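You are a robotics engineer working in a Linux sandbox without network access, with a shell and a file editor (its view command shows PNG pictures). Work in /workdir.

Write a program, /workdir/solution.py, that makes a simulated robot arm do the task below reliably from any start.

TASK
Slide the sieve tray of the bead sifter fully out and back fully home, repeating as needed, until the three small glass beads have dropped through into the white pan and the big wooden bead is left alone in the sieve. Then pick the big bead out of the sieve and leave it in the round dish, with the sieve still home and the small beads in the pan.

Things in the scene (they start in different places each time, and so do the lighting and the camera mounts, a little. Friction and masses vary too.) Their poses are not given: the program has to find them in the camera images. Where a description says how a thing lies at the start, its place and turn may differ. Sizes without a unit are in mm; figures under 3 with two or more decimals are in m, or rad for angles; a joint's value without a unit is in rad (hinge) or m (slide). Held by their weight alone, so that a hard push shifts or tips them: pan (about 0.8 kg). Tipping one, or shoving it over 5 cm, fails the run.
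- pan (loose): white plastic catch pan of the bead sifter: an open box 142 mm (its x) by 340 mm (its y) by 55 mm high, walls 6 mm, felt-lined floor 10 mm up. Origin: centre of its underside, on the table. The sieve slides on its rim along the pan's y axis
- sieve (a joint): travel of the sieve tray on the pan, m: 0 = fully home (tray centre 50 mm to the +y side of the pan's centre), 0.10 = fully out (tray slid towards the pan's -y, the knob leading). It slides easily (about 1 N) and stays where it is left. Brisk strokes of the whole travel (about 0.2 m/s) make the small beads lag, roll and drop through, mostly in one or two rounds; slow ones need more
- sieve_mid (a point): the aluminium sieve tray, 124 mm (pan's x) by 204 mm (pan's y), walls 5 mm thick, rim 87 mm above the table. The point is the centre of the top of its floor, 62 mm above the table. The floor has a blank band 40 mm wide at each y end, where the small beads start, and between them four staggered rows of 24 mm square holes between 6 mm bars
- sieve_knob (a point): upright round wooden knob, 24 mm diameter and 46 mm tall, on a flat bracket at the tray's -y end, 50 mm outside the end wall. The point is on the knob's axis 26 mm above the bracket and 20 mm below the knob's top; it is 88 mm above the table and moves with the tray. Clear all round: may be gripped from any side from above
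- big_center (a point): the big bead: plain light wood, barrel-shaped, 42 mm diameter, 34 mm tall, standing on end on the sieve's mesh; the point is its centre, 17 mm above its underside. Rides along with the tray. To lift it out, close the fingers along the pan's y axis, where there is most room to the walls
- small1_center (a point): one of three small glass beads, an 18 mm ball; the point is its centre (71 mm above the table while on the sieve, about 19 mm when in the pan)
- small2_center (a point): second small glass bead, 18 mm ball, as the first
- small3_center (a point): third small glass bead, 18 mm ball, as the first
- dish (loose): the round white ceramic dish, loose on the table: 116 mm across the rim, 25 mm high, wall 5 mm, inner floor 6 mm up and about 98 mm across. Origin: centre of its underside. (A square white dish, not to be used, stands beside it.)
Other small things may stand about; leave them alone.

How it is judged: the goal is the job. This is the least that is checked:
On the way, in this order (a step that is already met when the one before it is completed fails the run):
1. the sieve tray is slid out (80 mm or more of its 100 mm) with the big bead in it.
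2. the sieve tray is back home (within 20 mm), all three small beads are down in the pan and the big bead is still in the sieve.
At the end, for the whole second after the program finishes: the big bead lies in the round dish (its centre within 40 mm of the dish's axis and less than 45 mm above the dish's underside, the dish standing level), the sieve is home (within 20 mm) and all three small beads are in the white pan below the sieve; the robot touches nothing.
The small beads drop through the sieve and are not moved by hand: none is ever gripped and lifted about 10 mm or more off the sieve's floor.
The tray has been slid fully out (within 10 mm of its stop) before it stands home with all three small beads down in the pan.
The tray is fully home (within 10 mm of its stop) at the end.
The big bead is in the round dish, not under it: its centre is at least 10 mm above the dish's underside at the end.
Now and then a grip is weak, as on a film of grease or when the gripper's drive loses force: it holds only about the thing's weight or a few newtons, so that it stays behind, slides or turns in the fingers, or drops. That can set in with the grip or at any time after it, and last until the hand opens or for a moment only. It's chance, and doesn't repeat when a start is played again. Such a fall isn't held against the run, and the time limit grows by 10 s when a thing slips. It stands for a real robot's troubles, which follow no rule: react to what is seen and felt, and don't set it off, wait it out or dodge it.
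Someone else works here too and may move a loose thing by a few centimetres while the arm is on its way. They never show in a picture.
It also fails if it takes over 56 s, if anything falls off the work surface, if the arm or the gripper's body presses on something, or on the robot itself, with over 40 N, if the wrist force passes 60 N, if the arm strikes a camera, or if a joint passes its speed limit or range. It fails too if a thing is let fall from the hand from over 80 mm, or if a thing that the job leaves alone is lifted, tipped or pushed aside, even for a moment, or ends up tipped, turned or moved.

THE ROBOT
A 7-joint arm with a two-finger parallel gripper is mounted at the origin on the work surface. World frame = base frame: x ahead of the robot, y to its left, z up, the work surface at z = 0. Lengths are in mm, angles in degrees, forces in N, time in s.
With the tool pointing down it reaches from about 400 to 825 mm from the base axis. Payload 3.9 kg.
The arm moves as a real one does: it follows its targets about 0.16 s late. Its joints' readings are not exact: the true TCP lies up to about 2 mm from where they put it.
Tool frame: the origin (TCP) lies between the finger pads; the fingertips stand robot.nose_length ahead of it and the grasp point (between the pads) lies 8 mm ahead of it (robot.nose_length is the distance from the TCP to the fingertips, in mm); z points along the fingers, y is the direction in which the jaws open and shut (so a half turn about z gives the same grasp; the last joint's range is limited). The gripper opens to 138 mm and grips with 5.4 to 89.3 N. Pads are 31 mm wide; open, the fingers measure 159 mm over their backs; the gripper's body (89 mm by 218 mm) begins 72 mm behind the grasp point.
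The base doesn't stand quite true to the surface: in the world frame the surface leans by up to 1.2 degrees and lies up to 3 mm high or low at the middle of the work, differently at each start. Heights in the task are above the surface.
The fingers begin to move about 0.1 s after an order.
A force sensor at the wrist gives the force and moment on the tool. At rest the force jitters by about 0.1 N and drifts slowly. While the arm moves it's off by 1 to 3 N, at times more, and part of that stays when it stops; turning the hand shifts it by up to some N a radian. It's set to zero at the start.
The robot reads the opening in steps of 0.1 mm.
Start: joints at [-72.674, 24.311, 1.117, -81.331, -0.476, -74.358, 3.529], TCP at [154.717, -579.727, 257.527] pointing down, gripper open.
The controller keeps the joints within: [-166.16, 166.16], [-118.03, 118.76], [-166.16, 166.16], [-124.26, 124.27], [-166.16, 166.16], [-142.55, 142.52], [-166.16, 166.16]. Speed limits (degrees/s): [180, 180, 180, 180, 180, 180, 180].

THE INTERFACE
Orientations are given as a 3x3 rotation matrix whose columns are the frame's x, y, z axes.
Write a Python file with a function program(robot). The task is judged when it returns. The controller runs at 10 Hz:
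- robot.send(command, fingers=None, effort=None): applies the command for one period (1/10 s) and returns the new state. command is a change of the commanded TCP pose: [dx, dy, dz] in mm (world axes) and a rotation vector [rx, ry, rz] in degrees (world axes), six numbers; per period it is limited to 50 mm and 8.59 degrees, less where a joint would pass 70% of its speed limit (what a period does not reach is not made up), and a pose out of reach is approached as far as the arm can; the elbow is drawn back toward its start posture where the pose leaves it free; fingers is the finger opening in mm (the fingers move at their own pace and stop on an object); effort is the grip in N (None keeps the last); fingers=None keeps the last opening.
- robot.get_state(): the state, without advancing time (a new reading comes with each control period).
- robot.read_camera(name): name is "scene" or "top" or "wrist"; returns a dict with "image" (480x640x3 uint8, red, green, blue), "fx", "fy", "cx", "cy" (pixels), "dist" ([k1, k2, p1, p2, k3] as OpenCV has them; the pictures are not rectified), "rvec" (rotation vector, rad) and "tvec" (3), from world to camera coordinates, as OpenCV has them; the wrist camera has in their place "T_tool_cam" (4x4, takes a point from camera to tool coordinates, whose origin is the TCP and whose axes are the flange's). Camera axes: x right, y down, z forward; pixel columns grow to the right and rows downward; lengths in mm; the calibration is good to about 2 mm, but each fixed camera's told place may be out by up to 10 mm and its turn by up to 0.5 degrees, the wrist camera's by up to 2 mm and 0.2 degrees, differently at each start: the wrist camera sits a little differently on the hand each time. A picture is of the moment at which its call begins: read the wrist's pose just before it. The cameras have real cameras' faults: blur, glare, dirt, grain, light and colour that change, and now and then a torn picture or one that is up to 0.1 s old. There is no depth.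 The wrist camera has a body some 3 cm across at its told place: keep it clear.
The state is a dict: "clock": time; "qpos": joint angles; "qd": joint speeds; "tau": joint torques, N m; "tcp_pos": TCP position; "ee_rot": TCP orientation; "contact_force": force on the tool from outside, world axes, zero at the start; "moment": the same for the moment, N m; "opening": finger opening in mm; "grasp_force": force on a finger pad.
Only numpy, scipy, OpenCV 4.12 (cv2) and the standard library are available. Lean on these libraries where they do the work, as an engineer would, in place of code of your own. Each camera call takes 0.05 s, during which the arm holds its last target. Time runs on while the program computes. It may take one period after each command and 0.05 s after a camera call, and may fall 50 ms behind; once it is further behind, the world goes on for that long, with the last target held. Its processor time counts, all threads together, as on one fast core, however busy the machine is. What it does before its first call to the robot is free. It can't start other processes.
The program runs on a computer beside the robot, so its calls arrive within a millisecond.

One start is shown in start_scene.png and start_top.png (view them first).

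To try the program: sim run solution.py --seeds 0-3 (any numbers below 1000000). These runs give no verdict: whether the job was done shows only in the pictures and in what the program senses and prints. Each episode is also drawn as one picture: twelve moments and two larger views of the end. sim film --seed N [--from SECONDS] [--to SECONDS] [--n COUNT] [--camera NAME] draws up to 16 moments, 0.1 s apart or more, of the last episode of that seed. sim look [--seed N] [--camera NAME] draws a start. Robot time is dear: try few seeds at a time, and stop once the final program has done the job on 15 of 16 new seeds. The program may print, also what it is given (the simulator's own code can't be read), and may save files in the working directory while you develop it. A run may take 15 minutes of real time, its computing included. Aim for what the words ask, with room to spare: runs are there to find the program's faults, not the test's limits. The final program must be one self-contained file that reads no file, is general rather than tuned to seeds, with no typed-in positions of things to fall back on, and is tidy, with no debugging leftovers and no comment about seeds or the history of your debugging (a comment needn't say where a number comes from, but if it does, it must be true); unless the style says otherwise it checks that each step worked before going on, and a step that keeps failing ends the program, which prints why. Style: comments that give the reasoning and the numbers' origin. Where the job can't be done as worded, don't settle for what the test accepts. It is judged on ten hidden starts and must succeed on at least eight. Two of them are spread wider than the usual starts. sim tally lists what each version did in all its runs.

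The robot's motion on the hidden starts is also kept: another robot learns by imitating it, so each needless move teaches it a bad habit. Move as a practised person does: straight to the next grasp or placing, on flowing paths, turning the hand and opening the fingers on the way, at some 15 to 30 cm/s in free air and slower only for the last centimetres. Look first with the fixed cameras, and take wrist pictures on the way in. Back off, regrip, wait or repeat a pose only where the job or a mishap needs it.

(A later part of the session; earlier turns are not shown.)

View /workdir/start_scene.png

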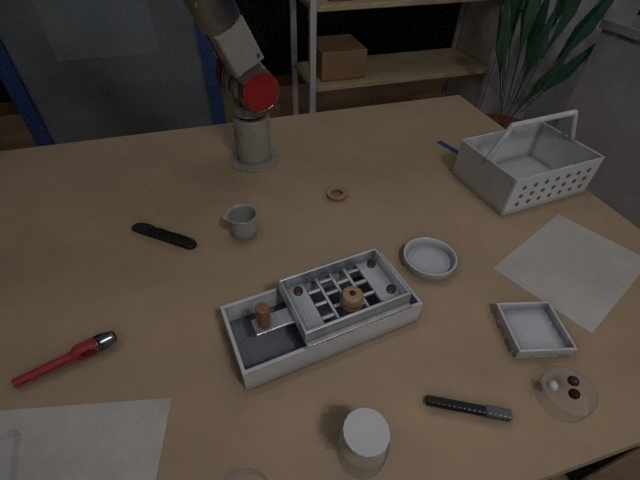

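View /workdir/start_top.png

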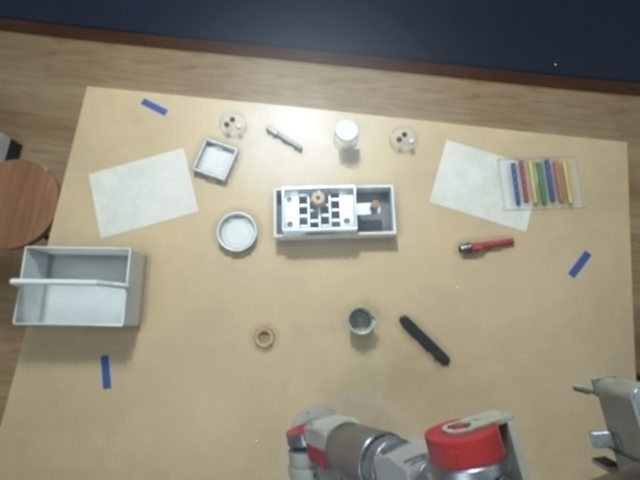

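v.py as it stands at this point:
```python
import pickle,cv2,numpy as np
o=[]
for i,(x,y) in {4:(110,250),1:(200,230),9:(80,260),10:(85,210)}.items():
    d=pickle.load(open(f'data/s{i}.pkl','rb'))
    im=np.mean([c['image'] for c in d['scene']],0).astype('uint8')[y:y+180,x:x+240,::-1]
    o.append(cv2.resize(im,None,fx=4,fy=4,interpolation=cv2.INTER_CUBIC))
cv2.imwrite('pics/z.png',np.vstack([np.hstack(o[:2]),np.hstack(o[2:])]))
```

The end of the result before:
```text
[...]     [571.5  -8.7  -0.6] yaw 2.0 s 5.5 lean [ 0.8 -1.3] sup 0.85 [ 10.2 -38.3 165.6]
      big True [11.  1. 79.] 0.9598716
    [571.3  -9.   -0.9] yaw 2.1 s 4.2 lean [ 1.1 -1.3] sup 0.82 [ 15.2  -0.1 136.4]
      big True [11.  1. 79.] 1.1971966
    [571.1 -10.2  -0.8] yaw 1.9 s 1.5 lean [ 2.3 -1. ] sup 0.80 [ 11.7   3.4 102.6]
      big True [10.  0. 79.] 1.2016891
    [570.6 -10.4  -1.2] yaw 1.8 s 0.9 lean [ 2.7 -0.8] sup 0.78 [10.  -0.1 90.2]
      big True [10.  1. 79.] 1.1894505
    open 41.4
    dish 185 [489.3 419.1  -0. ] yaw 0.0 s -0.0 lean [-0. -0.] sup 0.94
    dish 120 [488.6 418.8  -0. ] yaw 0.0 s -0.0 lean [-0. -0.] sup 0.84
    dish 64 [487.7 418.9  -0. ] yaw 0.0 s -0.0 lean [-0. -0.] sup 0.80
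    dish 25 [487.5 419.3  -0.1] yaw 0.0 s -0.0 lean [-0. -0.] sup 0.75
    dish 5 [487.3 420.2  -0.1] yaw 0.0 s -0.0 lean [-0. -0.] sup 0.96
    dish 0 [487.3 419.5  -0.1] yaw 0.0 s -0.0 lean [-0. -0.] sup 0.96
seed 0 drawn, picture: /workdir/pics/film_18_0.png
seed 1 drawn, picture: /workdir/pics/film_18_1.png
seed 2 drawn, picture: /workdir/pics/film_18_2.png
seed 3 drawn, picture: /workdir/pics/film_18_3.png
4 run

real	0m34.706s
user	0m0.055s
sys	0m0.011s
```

View /workdir/pics/film_18_1.png

```bash
cd /workdir; cat > lg.py <<'E'
import pickle,sys,numpy as np
np.set_printoptions(suppress=True,precision=1,linewidth=200)
log,shots=pickle.load(open(f'data/run{sys.argv[1]}.pkl','rb'))
c=np.array([154.717, -579.727, 257.527])
for d,f,s in log:
    c=c+d[:3]
    if float(sys.argv[2])<=s['clock']<=float(sys.argv[3]): print(round(s['clock'],2),d[:3],s['tcp_pos'],s['tcp_pos']-c,'F',s['contact_force'],f,round(s['opening'],1),round(s['grasp_force']),'q',s['qpos'][[0,2]],round(np.degrees(np.arctan2(s['ee_rot'][1,0],s['ee_rot'][0,0])),1))
E
python3 lg.py 1 3 14; python3 lg.py 3 3 7
cat > v.py <<'E'
import pickle,cv2,numpy as np
o=[]
for i in range(4):
    log,sh=pickle.load(open(f'data/run{i}.pkl','rb'))
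    k=[j for j,s in enumerate(sh) if s[0]=='scene'][0]
    o.append(np.hstack([sh[j][1]['image'][...,::-1] for j in (k-1,k,k+4)]))
cv2.imwrite('pics/z.png',np.vstack(o))
E
python3 v.py
```

View /workdir/pics/z.png

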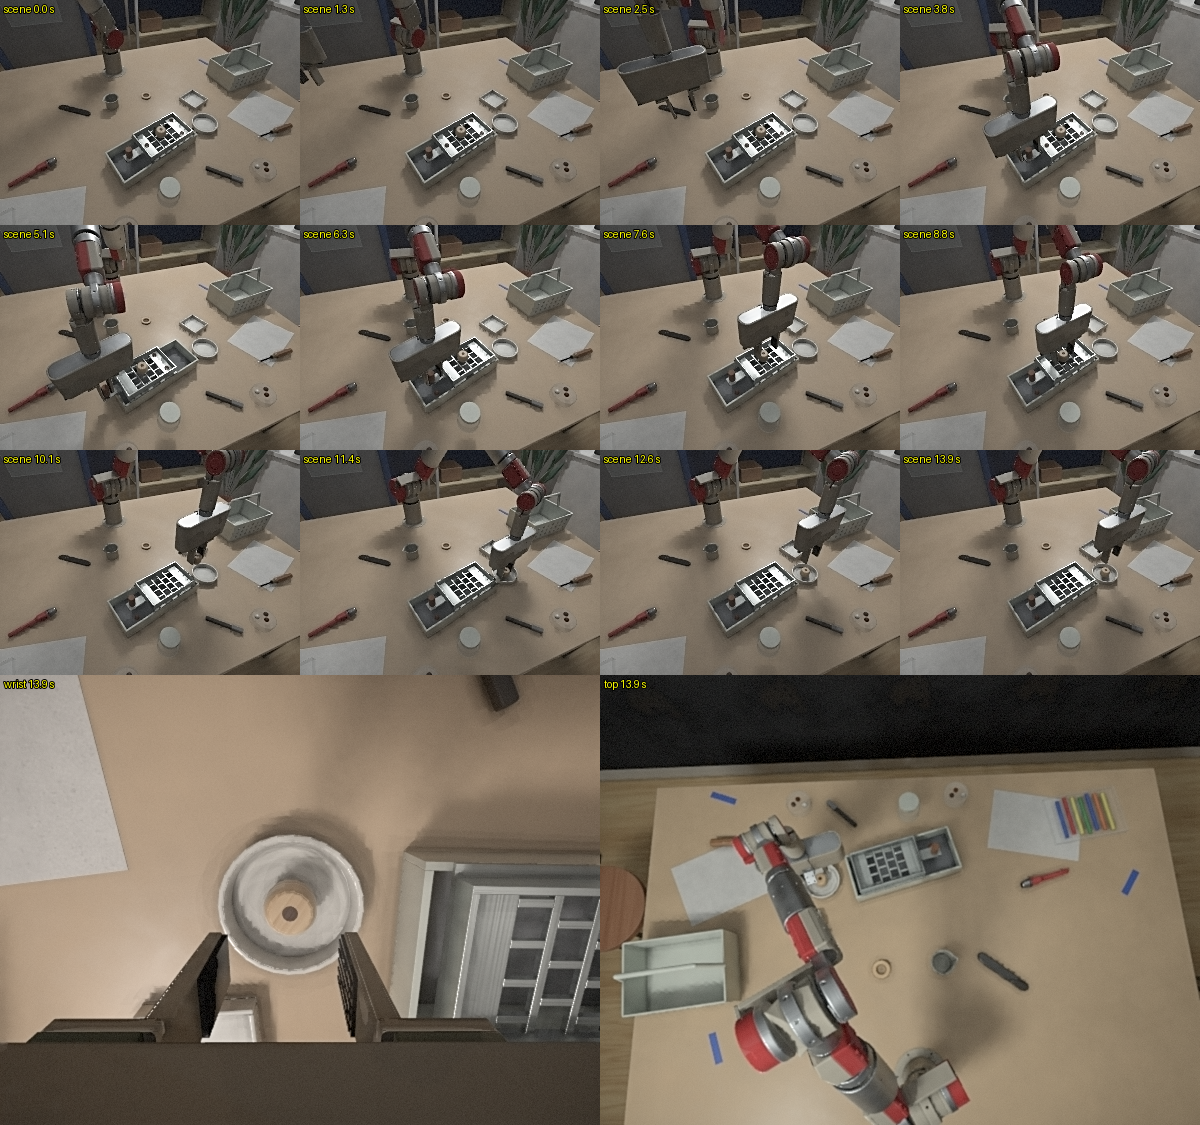

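```text
3.14 [  5.6   4.5 -22.3] [656.  -83.8 156.8] [-13.1   0.4  25.2] F [ 0.7  9.3 -0.1] 56 56.0 0 q [-16.9  19.9] 16.4
3.24 [ -0.3  -1.9 -12.9] [665.3 -78.2 141.4] [-3.4  8.  22.6] F [ 2.7 10.8 -2.8] 56 56.0 0 q [-16.1  19.5] 16.3
3.39 [ -0.1  -1.4 -12.3] [669.5 -87.  124.7] [ 0.9  0.5 18.2] F [ 1.5  8.5 -1.4] 56 56.0 0 q [-15.6  17.9] 15.5
3.49 [-1.1  0.5 -6. ] [670.6 -96.  115. ] [ 3.1 -8.9 14.5] F [ 2.   8.5 -2.5] 56 56.0 0 q [-15.7  17.1] 14.9
3.64 [-0.8  3.4 -4.8] [665.3 -96.5 103.6] [ -1.4 -12.9   7.9] F [ 0.8  8.  -3.3] 56 56.0 0 q [-15.4  16.4] 15.0
3.74 [-0.2  3.7 -0.4] [667.2 -89.1  99.1] [ 0.7 -9.2  3.8] F [ 2.1  8.7 -1.9] None 56.0 0 q [-14.6  16. ] 15.4
3.84 [-0.7  1.5 -0.3] [666.9 -83.3  96.8] [ 1.1 -5.   1.7] F [ 1.   8.7 -2. ] None 56.0 0 q [-13.9  15.6] 15.7
3.94 [0. 0. 0.] [666.5 -78.6  95.9] [ 0.7 -0.2  0.8] F [ 0.5  8.2 -2.8] 0 56.0 0 q [-13.2  15.1] 15.9
4.04 [0. 0. 0.] [666.5 -75.3  95.7] [0.7 3.  0.6] F [ 1.6  5.6 -1.6] None 39.2 0 q [-12.6  14.6] 16.2
4.14 [0. 0. 0.] [666.9 -74.7  95.6] [1.1 3.7 0.5] F [1.4 8.4 1.2] None 23.5 25 q [-12.4  14.2] 16.4
4.24 [0. 0. 0.] [666.9 -75.   95.6] [1.1 3.4 0.5] F [1.4 9.1 5. ] None 23.5 25 q [-12.1  13.8] 16.4
4.39 [ 1.6 -5.8 -0. ] [666.9 -74.9  95.5] [-0.6  9.2  0.4] F [2.5 8.7 8.2] None 23.5 25 q [-11.8  13.3] 16.4
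4.49 [  4.5 -15.9  -0. ] [667.  -75.   95.5] [-5.  25.   0.4] F [0.8 9.1 9.3] None 23.5 25 q [-11.9  13.3] 16.4
4.59 [  6.1 -21.7  -0. ] [668.9 -81.7  95.4] [-9.1 40.1  0.4] F [-2.8 11.4 13.1] None 23.5 25 q [-12.4  13.2] 16.5
4.69 [  6.1 -21.7  -0. ] [ 674.4 -101.5   95.3] [-9.7 42.   0.4] F [-0.5  8.1 10. ] None 23.5 25 q [-13.6  12.8] 16.4
4.79 [  4.5 -15.9  -0. ] [ 680.3 -122.8   95.3] [-8.3 36.7  0.4] F [-1.4  8.9 11.1] None 23.5 25 q [-15.   12.5] 16.4
4.89 [ 1.6 -5.8 -0. ] [ 685.7 -142.4   95.2] [-4.5 22.9  0.3] F [1.5 9.3 9.5] None 23.5 25 q [-16.2  12.2] 16.4
4.99 [0. 0. 0.] [ 690.1 -158.9   95.2] [-0.2  6.4  0.3] F [3.6 8.8 9.2] None 23.5 25 q [-17.2  11.9] 16.1
5.09 [0. 0. 0.] [ 689.1 -168.2   95.3] [-1.1 -3.   0.3] F [1.9 7.4 9.2] None 23.5 25 q [-17.3  11.2] 15.2
5.24 [-1.6  6.2  0. ] [ 689.2 -168.5   95.3] [ 0.6 -9.5  0.3] F [2.1 8.8 8.9] None 23.5 25 q [-17.2  10.9] 15.2
5.34 [-4.5 17.1  0. ] [ 689.1 -167.8   95.2] [  4.9 -25.9   0.3] F [ 1.1  7.  12.2] None 23.5 25 q [-16.8  10.5] 15.2
5.44 [-6.1 23.3  0. ] [ 687.2 -160.4   95.2] [  9.2 -41.8   0.2] F [ 2.2  4.1 15.1] None 23.5 25 q [-15.9  10. ] 15.3
5.54 [-6.1 23.3  0. ] [ 682.  -140.1   95.2] [ 10.1 -44.8   0.2] F [ 2.5  6.1 17. ] None 23.5 25 q [-14.2   9.6] 15.3
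5.64 [-4.5 17.1  0. ] [ 676.  -116.8   95.3] [  8.5 -38.6   0.3] F [ 1.9  8.  15.8] None 23.5 25 q [-12.3   9.2] 15.3
5.74 [-1.6  6.2  0. ] [670.9 -97.   95.4] [  5.1 -25.    0.3] F [-0.9  8.4 15.9] None 23.5 25 q [-10.5   8.9] 15.4
5.84 [0. 0. 0.] [667.2 -82.5  95.4] [  1.4 -10.5   0.3] F [-2.4  7.6 17.7] None 23.5 25 q [-9.2  8.5] 15.6
5.94 [0. 0. 0.] [666.7 -75.   95.4] [ 0.9 -3.   0.4] F [-1.   7.8 15.8] None 23.5 25 q [-8.5  8.4] 15.9
6.19 [0. 0. 0.] [666.7 -75.   95.4] [ 0.9 -3.   0.4] F [-0.2  8.8 17.7] 56 23.5 25 q [-8.4  7.9] 15.7
6.29 [0. 0. 0.] [665.3 -71.6  90.5] [-0.5  0.4 -4.6] F [ 1.6  7.9 -5.3] 56 40.3 0 q [-8.6  8.4] 15.7
6.39 [0. 0. 0.] [665.8 -68.9  91.2] [ 0.   3.1 -3.8] F [ 1.1  8.  -3. ] 56 54.0 0 q [-8.2  8.1] 15.9
6.49 [-0.2 -1.7  8. ] [666.8 -66.2  92.3] [  1.2   7.5 -10.7] F [ 1.5  7.9 -0.1] 70 55.8 0 q [-7.7  7.8] 16.2
6.59 [-0.4 -2.2 14.8] [662.9 -67.4  94.4] [ -2.3   8.6 -23.4] F [ 0.6  8.2 -3.7] 70 67.1 0 q [-7.7  7.5] 16.1
6.69 [-0.3  0.5 21.9] [659.5 -71.9 106.9] [ -5.4   3.5 -32.8] F [ 0.   7.1 -2.2] 70 69.7 0 q [-7.9  7.3] 15.9
6.79 [-4.5 18.6 19.1] [663.7 -76.3 127.1] [  3.3 -19.5 -31.7] F [ 2.1  8.4 -2.1] 70 70.0 0 q [-8.2  7.2] 15.5
6.89 [-7.1 26.1  8.1] [657.4 -77.8 146.5] [  4.1 -47.1 -20.5] F [ 1.4  4.1 -1.2] 70 70.0 0 q [-7.4  6.4] 14.8
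6.99 [-6.9 30.   1.6] [656.3 -50.5 161.2] [  9.8 -49.8  -7.4] F [ 1.2  7.4 -1.3] 70 70.0 0 q [-5.5  6.5] 15.0
7.14 [-12.5  39.3  -7.1] [652.3   2.1 169.4] [ 18.3 -36.5   7.9] F [ 0.5 15.2 -0.3] 70 70.0 0 q [-1.6  7.1] 16.4
7.24 [ -6.8  17.2 -10. ] [643.4  27.8 166. ] [ 16.3 -28.   14.4] F [ 0.9  7.3 -1.9] 70 70.0 0 q [0.8 7. ] 16.5
7.39 [ -5.5  15.2 -21. ] [631.2  58.8 155. ] [  9.5 -12.1  24.4] F [ 0.6  9.  -0.4] 70 70.0 0 q [3.7 6.8] 16.6
7.49 [ -0.8  -0.5 -15. ] [627.2  67.1 144.5] [ 6.4 -3.3 29. ] F [1.4 7.7 0.2] 70 70.0 0 q [4.8 6.4] 16.3
7.64 [-7.5 -4.1 -1.4] [622.7  73.2 126.9] [ 9.5  6.9 12.8] F [ 0.6  9.  -2. ] 70 70.0 0 q [5.7 6. ] 16.3
7.74 [-6.7 -3.3 -8.1] [618.6  69.3 120.1] [12.   6.3 14.1] F [1.2 7.7 0.9] 70 70.0 0 q [5.7 5.6] 16.0
7.89 [ -0.2   0.6 -16.3] [608.2  63.7 108.8] [ 1.7  0.1 19.1] F [-1.1  8.1 -0.4] 70 70.0 0 q [5.7 5.1] 15.8
7.99 [ 0.5  1.  -3.6] [608.8  63.   97.9] [ 1.9 -1.6 11.8] F [ 1.   8.8 -1.5] 70 70.0 0 q [5.7 4.8] 15.7
8.14 [-0.1  0.7 -3.5] [606.2  62.8  88.2] [-0.6 -2.5  5.6] F [ 0.7  8.2 -1.5] 70 70.0 0 q [5.9 4.6] 15.7
8.24 [0.6 1.4 0.9] [606.8  64.1  85. ] [-0.7 -2.7  1.5] F [ 0.8  8.6 -2.2] None 70.0 0 q [6.1 4.4] 15.7
8.34 [0.4 1.  0.7] [606.8  65.6  83.8] [-1.  -2.1 -0.3] F [ 1.4  8.1 -1.6] None 70.0 0 q [6.4 4.3] 15.8
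8.44 [0.4 0.5 0.6] [606.3  67.   83.3] [-1.9 -1.2 -1.5] F [ 1.   8.5 -1.7] None 70.0 0 q [6.6 4.1] 15.8
8.54 [0.5 0.1 0.6] [605.8  68.3  83. ] [-2.9 -0.  -2.3] F [ 1.   8.7 -1.8] None 70.0 0 q [6.8 4. ] 15.9
8.64 [ 0.6 -0.3  0.6] [604.8  69.4  82.9] [-4.5  1.4 -3.1] F [-0.3  9.  -1.7] None 70.0 0 q [7.  3.9] 16.0
8.74 [ 0.9 -0.6  0.7] [606.8  68.7  84.2] [-3.5  1.4 -2.4] F [ 1.2  8.1 -1.8] None 70.0 0 q [7.  3.8] 15.9
8.84 [0. 0. 0.] [608.5  68.   85.5] [-1.7  0.6 -1.2] F [ 1.3  8.1 -1.4] 0 70.0 0 q [7.  3.6] 15.9
8.94 [0. 0. 0.] [609.4  67.4  86.1] [-0.9  0.1 -0.6] F [ 0.8  8.3 -1.6] None 53.1 0 q [7.  3.5] 15.8
9.04 [0. 0. 0.] [609.7  67.3  86.2] [-0.5 -0.  -0.4] F [ 1.   8.4 -2.1] None 41.4 20 q [7.1 3.4] 15.8
9.14 [0. 0. 0.] [609.9  67.3  86.4] [-0.4 -0.1 -0.3] F [ 1.1  8.6 -1.9] None 41.4 20 q [7.2 3.3] 15.8
9.24 [-0.4 -0.   6.8] [609.8  67.2  86.8] [-0.1 -0.1 -6.7] F [ 1.1  8.6 -2. ] None 41.4 20 q [7.2 3.2] 15.8
9.34 [-0.4  0.  13.8] [608.8  67.2  88.2] [ -0.7  -0.2 -19. ] F [ 1.   8.1 -3.2] None 41.4 20 q [7.3 3.1] 15.8
9.44 [-0.4  3.  20.9] [607.6  67.1  97.4] [ -1.5  -3.2 -30.7] F [ 0.3  8.6 -3. ] None 41.4 20 q [7.3 3. ] 15.8
9.54 [-1.5 21.2 18.1] [609.1  67.8 115.7] [  1.5 -23.8 -30.5] F [ 1.2  8.6 -1.5] None 41.4 20 q [7.4 3. ] 15.6
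9.64 [-2.3 27.2  8.2] [609.7  69.8 133.8] [  4.3 -49.  -20.6] F [ 1.3  4.2 -1.9] None 41.4 20 q [8.3 2.3] 14.5
9.74 [-2.7 30.6  2.6] [609.3  91.5 146.1] [  6.6 -57.8 -10.9] F [ 1.7 10.9 -0.6] None 41.4 20 q [10.2  2.4] 14.3
9.89 [-2.8 43.8 -3.3] [605.1 141.2 153.1] [  5.2 -51.9  -0.6] F [ 0.7  9.6 -2.6] None 41.4 20 q [13.9  3.4] 15.4
9.99 [-2.3 26.6 -6.9] [603.  172.7 156.8] [  5.4 -47.1  10. ] F [ 1.4  8.8 -1. ] None 41.4 20 q [16.6  3.7] 15.5
10.14 [ -3.2  35.5 -19.5] [600.6 212.5 150.6] [  6.2 -42.8  23.2] F [2.3 7.2 0.5] None 41.4 20 q [19.8  4.1] 15.6
10.24 [ -1.5  15.6 -17. ] [598.2 233.1 138. ] [  5.3 -37.8  27.6] F [ 1.7  8.  -0.2] None 41.4 20 q [21.6  4.2] 15.3
10.39 [ -2.2  13.8 -26.5] [594.8 266.3 116.7] [  4.  -18.4  32.8] F [-0.2 11.3 -0.3] None 41.4 20 q [24.2  4.4] 15.8
10.49 [ -0.2   1.7 -16.1] [595.8 278.8  98.9] [ 5.3 -7.6 31.3] F [ 2.3  7.5 -3.3] None 41.4 20 q [25.2  4.4] 15.8
10.64 [ -1.4   0.3 -18.7] [594.9 288.8  76.1] [ 5.7  2.1 27.1] F [ 1.2  8.1 -1.7] None 41.4 20 q [25.9  4.4] 15.9
10.74 [-0.5 -1.3 -9. ] [591.6 289.   59.8] [ 3.   3.6 19.8] F [ 0.8  9.3 -3.2] None 41.4 20 q [26.1  4.3] 16.0
10.89 [ 0.3 -0.1 -6.4] [588.5 285.7  44. ] [-0.4  0.5 10.4] F [ 0.4  8.1 -2.6] None 41.4 20 q [26.2  4.1] 15.9
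10.99 [ 0.6 -0.1 -2.7] [589.4 285.3  37.9] [-0.2  0.1  6.9] F [ 1.3  8.  -1.9] None 41.4 20 q [26.3  3.9] 15.8
11.14 [0. 0. 0.] [589.7 284.7  32.7] [ 0.1 -0.5  1.7] F [ 1.2  8.5 -2.4] None 41.4 20 q [26.3  3.8] 15.8
11.24 [0. 0. 0.] [590.1 284.6  31.8] [ 0.5 -0.6  0.8] F [ 1.1  8.5 -2. ] None 41.4 20 q [26.4  3.7] 15.9
11.34 [0. 0. 0.] [589.9 284.8  31.4] [ 0.3 -0.3  0.5] F [ 1.   8.6 -2. ] 60 41.4 20 q [26.4  3.6] 15.8
11.44 [0. 0. 0.] [589.8 285.   31.3] [ 0.2 -0.2  0.3] F [ 1.2  8.1 -1.5] 60 55.3 0 q [26.5  3.5] 15.8
11.54 [0.4 0.2 3.9] [589.6 285.   31.2] [-0.4 -0.3 -3.6] F [ 0.9  8.3 -1.5] None 59.5 0 q [26.6  3.4] 15.8
11.64 [ 0.4  0.2 14.4] [588.9 284.9  31.3] [ -1.4  -0.6 -18. ] F [ 1.3  8.2 -1.6] None 59.9 0 q [26.6  3.4] 15.8
11.74 [ 0.5  0.2 20.8] [584.4 282.7  36.1] [ -6.5  -3.  -34. ] F [ 1.2  7.7 -4. ] None 60.0 0 q [26.6  3.4] 15.8
11.84 [ 1.4  0.6 17.9] [586.7 283.4  54.6] [ -5.6  -2.9 -33.3] F [1.1 8.1 0.2] None 60.0 0 q [26.6  3.3] 15.8
11.94 [ 1.   0.5 14.2] [590.7 285.5  73.2] [ -2.6  -1.3 -28.9] F [ 2.1  8.2 -0.8] None 60.0 0 q [26.6  3.3] 15.8
12.04 [ 0.2  0.1 10.7] [591.2 285.4  88.6] [ -2.3  -1.5 -24.2] F [ 2.   8.5 -1.6] None 60.0 0 q [26.6  3.3] 15.8
12.14 [0.1 0.1 7.6] [592.1 285.8 102.3] [ -1.5  -1.2 -18.2] F [ 1.4  9.2 -1.6] None 60.0 0 q [26.6  3.3] 15.8
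12.24 [-0.1  0.   4.3] [592.9 286.3 113.2] [ -0.5  -0.7 -11.6] F [ 1.   8.8 -0.4] None 60.0 0 q [26.6  3.3] 15.8
12.34 [-0.3 -0.1  2. ] [593.2 286.4 120.2] [ 0.  -0.5 -6.5] F [ 1.7  7.9 -1.4] None 60.0 0 q [26.6  3.3] 15.8
12.44 [0. 0. 0.] [593.2 286.6 124.1] [-0.1 -0.3 -2.7] F [ 1.2  8.2 -1.1] None 60.0 0 q [26.6  3.3] 15.8
3.08 [-0.6 -1.2 -9.7] [ 580.5 -109.7  131.6] [ 3.3  2.4 21.6] F [-1.5 -0.1 -1.6] 56 56.0 0 q [-19.6  17. ] 2.1
3.23 [-1.3 -0.2 -8.4] [ 578.5 -112.5  114.8] [ 2.6 -0.1 13.3] F [-1.3 -0.3 -1.5] 56 56.0 0 q [-19.   15.8] 1.8
3.33 [-1.1  0.3 -3.3] [ 577.  -114.4  106.9] [ 2.1 -2.3  8.7] F [-1.  -0.6 -2. ] 56 56.0 0 q [-18.6  15.1] 1.7
3.48 [-0.5  0.8 -1.8] [ 574.9 -114.9  100.2] [ 0.6 -3.7  3.7] F [-1.3  0.3 -1.4] 56 56.0 0 q [-18.1  14.3] 1.7
3.58 [-0.5  1.1 -0. ] [ 574.5 -113.4   98. ] [ 0.6 -3.3  1.6] F [-1.8  0.4 -1.6] None 56.0 0 q [-17.7  13.8] 1.8
3.68 [0. 0. 0.] [ 574.2 -111.6   97.1] [ 0.3 -1.5  0.7] F [-1.2  0.3 -1.3] 0 56.0 0 q [-17.2  13.4] 1.9
3.78 [0. 0. 0.] [ 573.9 -110.3   96.7] [ 0.  -0.2  0.2] F [-1.2  0.2 -1.1] None 39.2 0 q [-16.8  13. ] 2.0
3.88 [0. 0. 0.] [ 573.6 -109.7   96.3] [-0.3  0.4 -0.2] F [-0.8 -0.1 -0.2] None 23.5 25 q [-16.5  12.5] 2.1
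3.98 [0. 0. 0.] [ 573.5 -109.7   96.3] [-0.3  0.4 -0.2] F [ 0.5 -0.5  2.3] None 23.5 25 q [-16.1  12.1] 2.1
4.13 [ 0.3 -6.6 -0.1] [ 573.3 -109.4   96.2] [-0.9  7.2 -0.2] F [ 0.  -0.4  6.1] None 23.5 25 q [-15.8  11.6] 2.0
4.23 [  0.8 -18.   -0.2] [ 573.3 -110.7   96.2] [-1.7 23.9 -0.1] F [-1.1  3.9  8. ] None 23.5 25 q [-15.8  11.3] 2.0
4.33 [  1.1 -24.6  -0.2] [ 573.9 -121.9   96.1] [-2.2 37.3  0.1] F [-1.8  2.3  7.2] None 23.5 25 q [-16.6  11. ] 2.1
4.43 [  1.1 -24.6  -0.2] [ 574.9 -142.3   96. ] [-2.4 41.5  0.2] F [-2.1  2.7  9.1] None 23.5 25 q [-18.1  10.5] 2.1
4.53 [  0.8 -18.   -0.2] [ 576.  -165.7   95.9] [-2.1 36.1  0.2] F [-2.2  2.2  8. ] None 23.5 25 q [-19.8  10. ] 2.0
4.63 [ 0.3 -6.6 -0.1] [ 577.  -186.4   95.8] [-1.4 21.9  0.2] F [-2.5  1.3  9.1] None 23.5 25 q [-21.4   9.6] 2.0
4.73 [0. 0. 0.] [ 577.7 -202.6   95.8] [-0.7  5.8  0.1] F [0.7 0.8 7. ] None 23.5 25 q [-22.5   9.2] 2.0
4.83 [0. 0. 0.] [ 575.9 -210.6   95.7] [-2.5 -2.2  0. ] F [-1.7  2.3  8.6] None 23.5 25 q [-22.8   8.6] 1.3
4.98 [-0.2  6.1  0.1] [ 575.8 -210.5   95.7] [-2.4 -8.2 -0. ] F [-1.7  0.   8.3] None 23.5 25 q [-22.7   8.5] 1.3
5.08 [-0.6 16.8  0.2] [ 575.8 -210.    95.7] [ -1.7 -24.6  -0.2] F [-0.7 -1.4  7.4] None 23.5 25 q [-22.2   7.9] 1.3
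5.18 [-0.9 22.9  0.2] [ 575.7 -206.6   95.7] [ -1.  -44.2  -0.4] F [-1.4 -8.7 11.3] None 23.5 25 q [-21.1   7.1] 1.3
5.28 [-0.9 22.9  0.2] [ 575.  -186.8   95.8] [ -0.8 -47.2  -0.6] F [-1.8 -2.1 11.8] None 23.5 25 q [-19.2   6.9] 1.3
5.38 [-0.6 16.8  0.2] [ 574.2 -163.2   95.9] [ -1.  -40.5  -0.6] F [-0.6 -0.6 13.6] None 23.5 25 q [-17.1   6.7] 1.2
5.48 [-0.2  6.1  0.1] [ 573.4 -142.5   96. ] [ -1.4 -25.9  -0.6] F [-3.5 -0.1 13.7] None 23.5 25 q [-15.1   6.5] 1.3
5.58 [0. 0. 0.] [ 572.9 -126.    96. ] [-2.  -9.4 -0.5] F [-5.7 -0.8 15. ] None 23.5 25 q [-13.5   6.4] 1.5
5.68 [0. 0. 0.] [ 573.7 -116.8   96.1] [-1.2 -0.2 -0.5] F [-6.1  2.1 18.1] None 23.5 25 q [-12.9   6.6] 1.8
5.93 [0. 0. 0.] [ 573.7 -116.4   96.1] [-1.2  0.2 -0.5] F [-4.8  0.7 15.7] 56 23.5 25 q [-12.6   6.2] 1.7
6.03 [0. 0. 0.] [ 575.5 -115.2   93.7] [ 0.6  1.4 -2.9] F [-2.1  0.8 -2.4] 56 40.3 0 q [-12.5   6.1] 1.7
6.13 [0. 0. 0.] [ 575.3 -114.3   93.2] [ 0.4  2.3 -3.3] F [-1.8  1.  -2.4] 56 54.0 0 q [-12.2   5.9] 1.9
6.23 [-0.2 -0.7  7.8] [ 575.1 -115.4   94.3] [  0.4   1.9 -10. ] F [-0.6 -0.1 -2.8] 70 55.8 0 q [-12.1   5.6] 1.9
6.33 [-0.1 -0.4 14.7] [ 571.4 -115.7   97.7] [ -3.2   2.  -21.4] F [-1.8  0.6 -3.4] 70 67.2 0 q [-12.    5.3] 2.0
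6.43 [ 0.5  2.4 21.5] [ 569.2 -116.2  109.6] [ -5.9  -0.9 -31. ] F [-1.6  0.2 -3.5] 70 69.7 0 q [-11.9   5.2] 1.9
6.53 [ 0.1 20.6 18.5] [ 572.3 -116.3  128.4] [ -2.9 -21.6 -30.6] F [-1.4  0.  -1.2] 70 70.0 0 q [-11.8   5.1] 1.7
6.63 [-0.8 27.2  7.7] [ 569.8 -113.9  146.6] [ -4.6 -46.4 -20.2] F [-1.3 -1.8 -0.3] 70 70.0 0 q [-10.9   4.4] 0.7
6.73 [-0.5 30.4  1.4] [569.6 -91.5 158.7] [ -4.3 -54.3  -9.5] F [-0.6  3.8 -0.7] 70 70.0 0 q [-8.8  4.4] 1.0
6.88 [ 4.2 40.7 -6. ] [575.  -42.6 165.8] [ -3.1 -46.2   3.7] F [-1.3  4.3 -2.3] 70 70.0 0 q [-4.7  5.2] 2.1
6.98 [ 1.9 19.9 -9. ] [576.3 -17.3 165.2] [ -3.6 -40.8  12.1] F [-1.4  0.6 -2.9] 70 70.0 0 q [-2.3  5.4] 1.8
```

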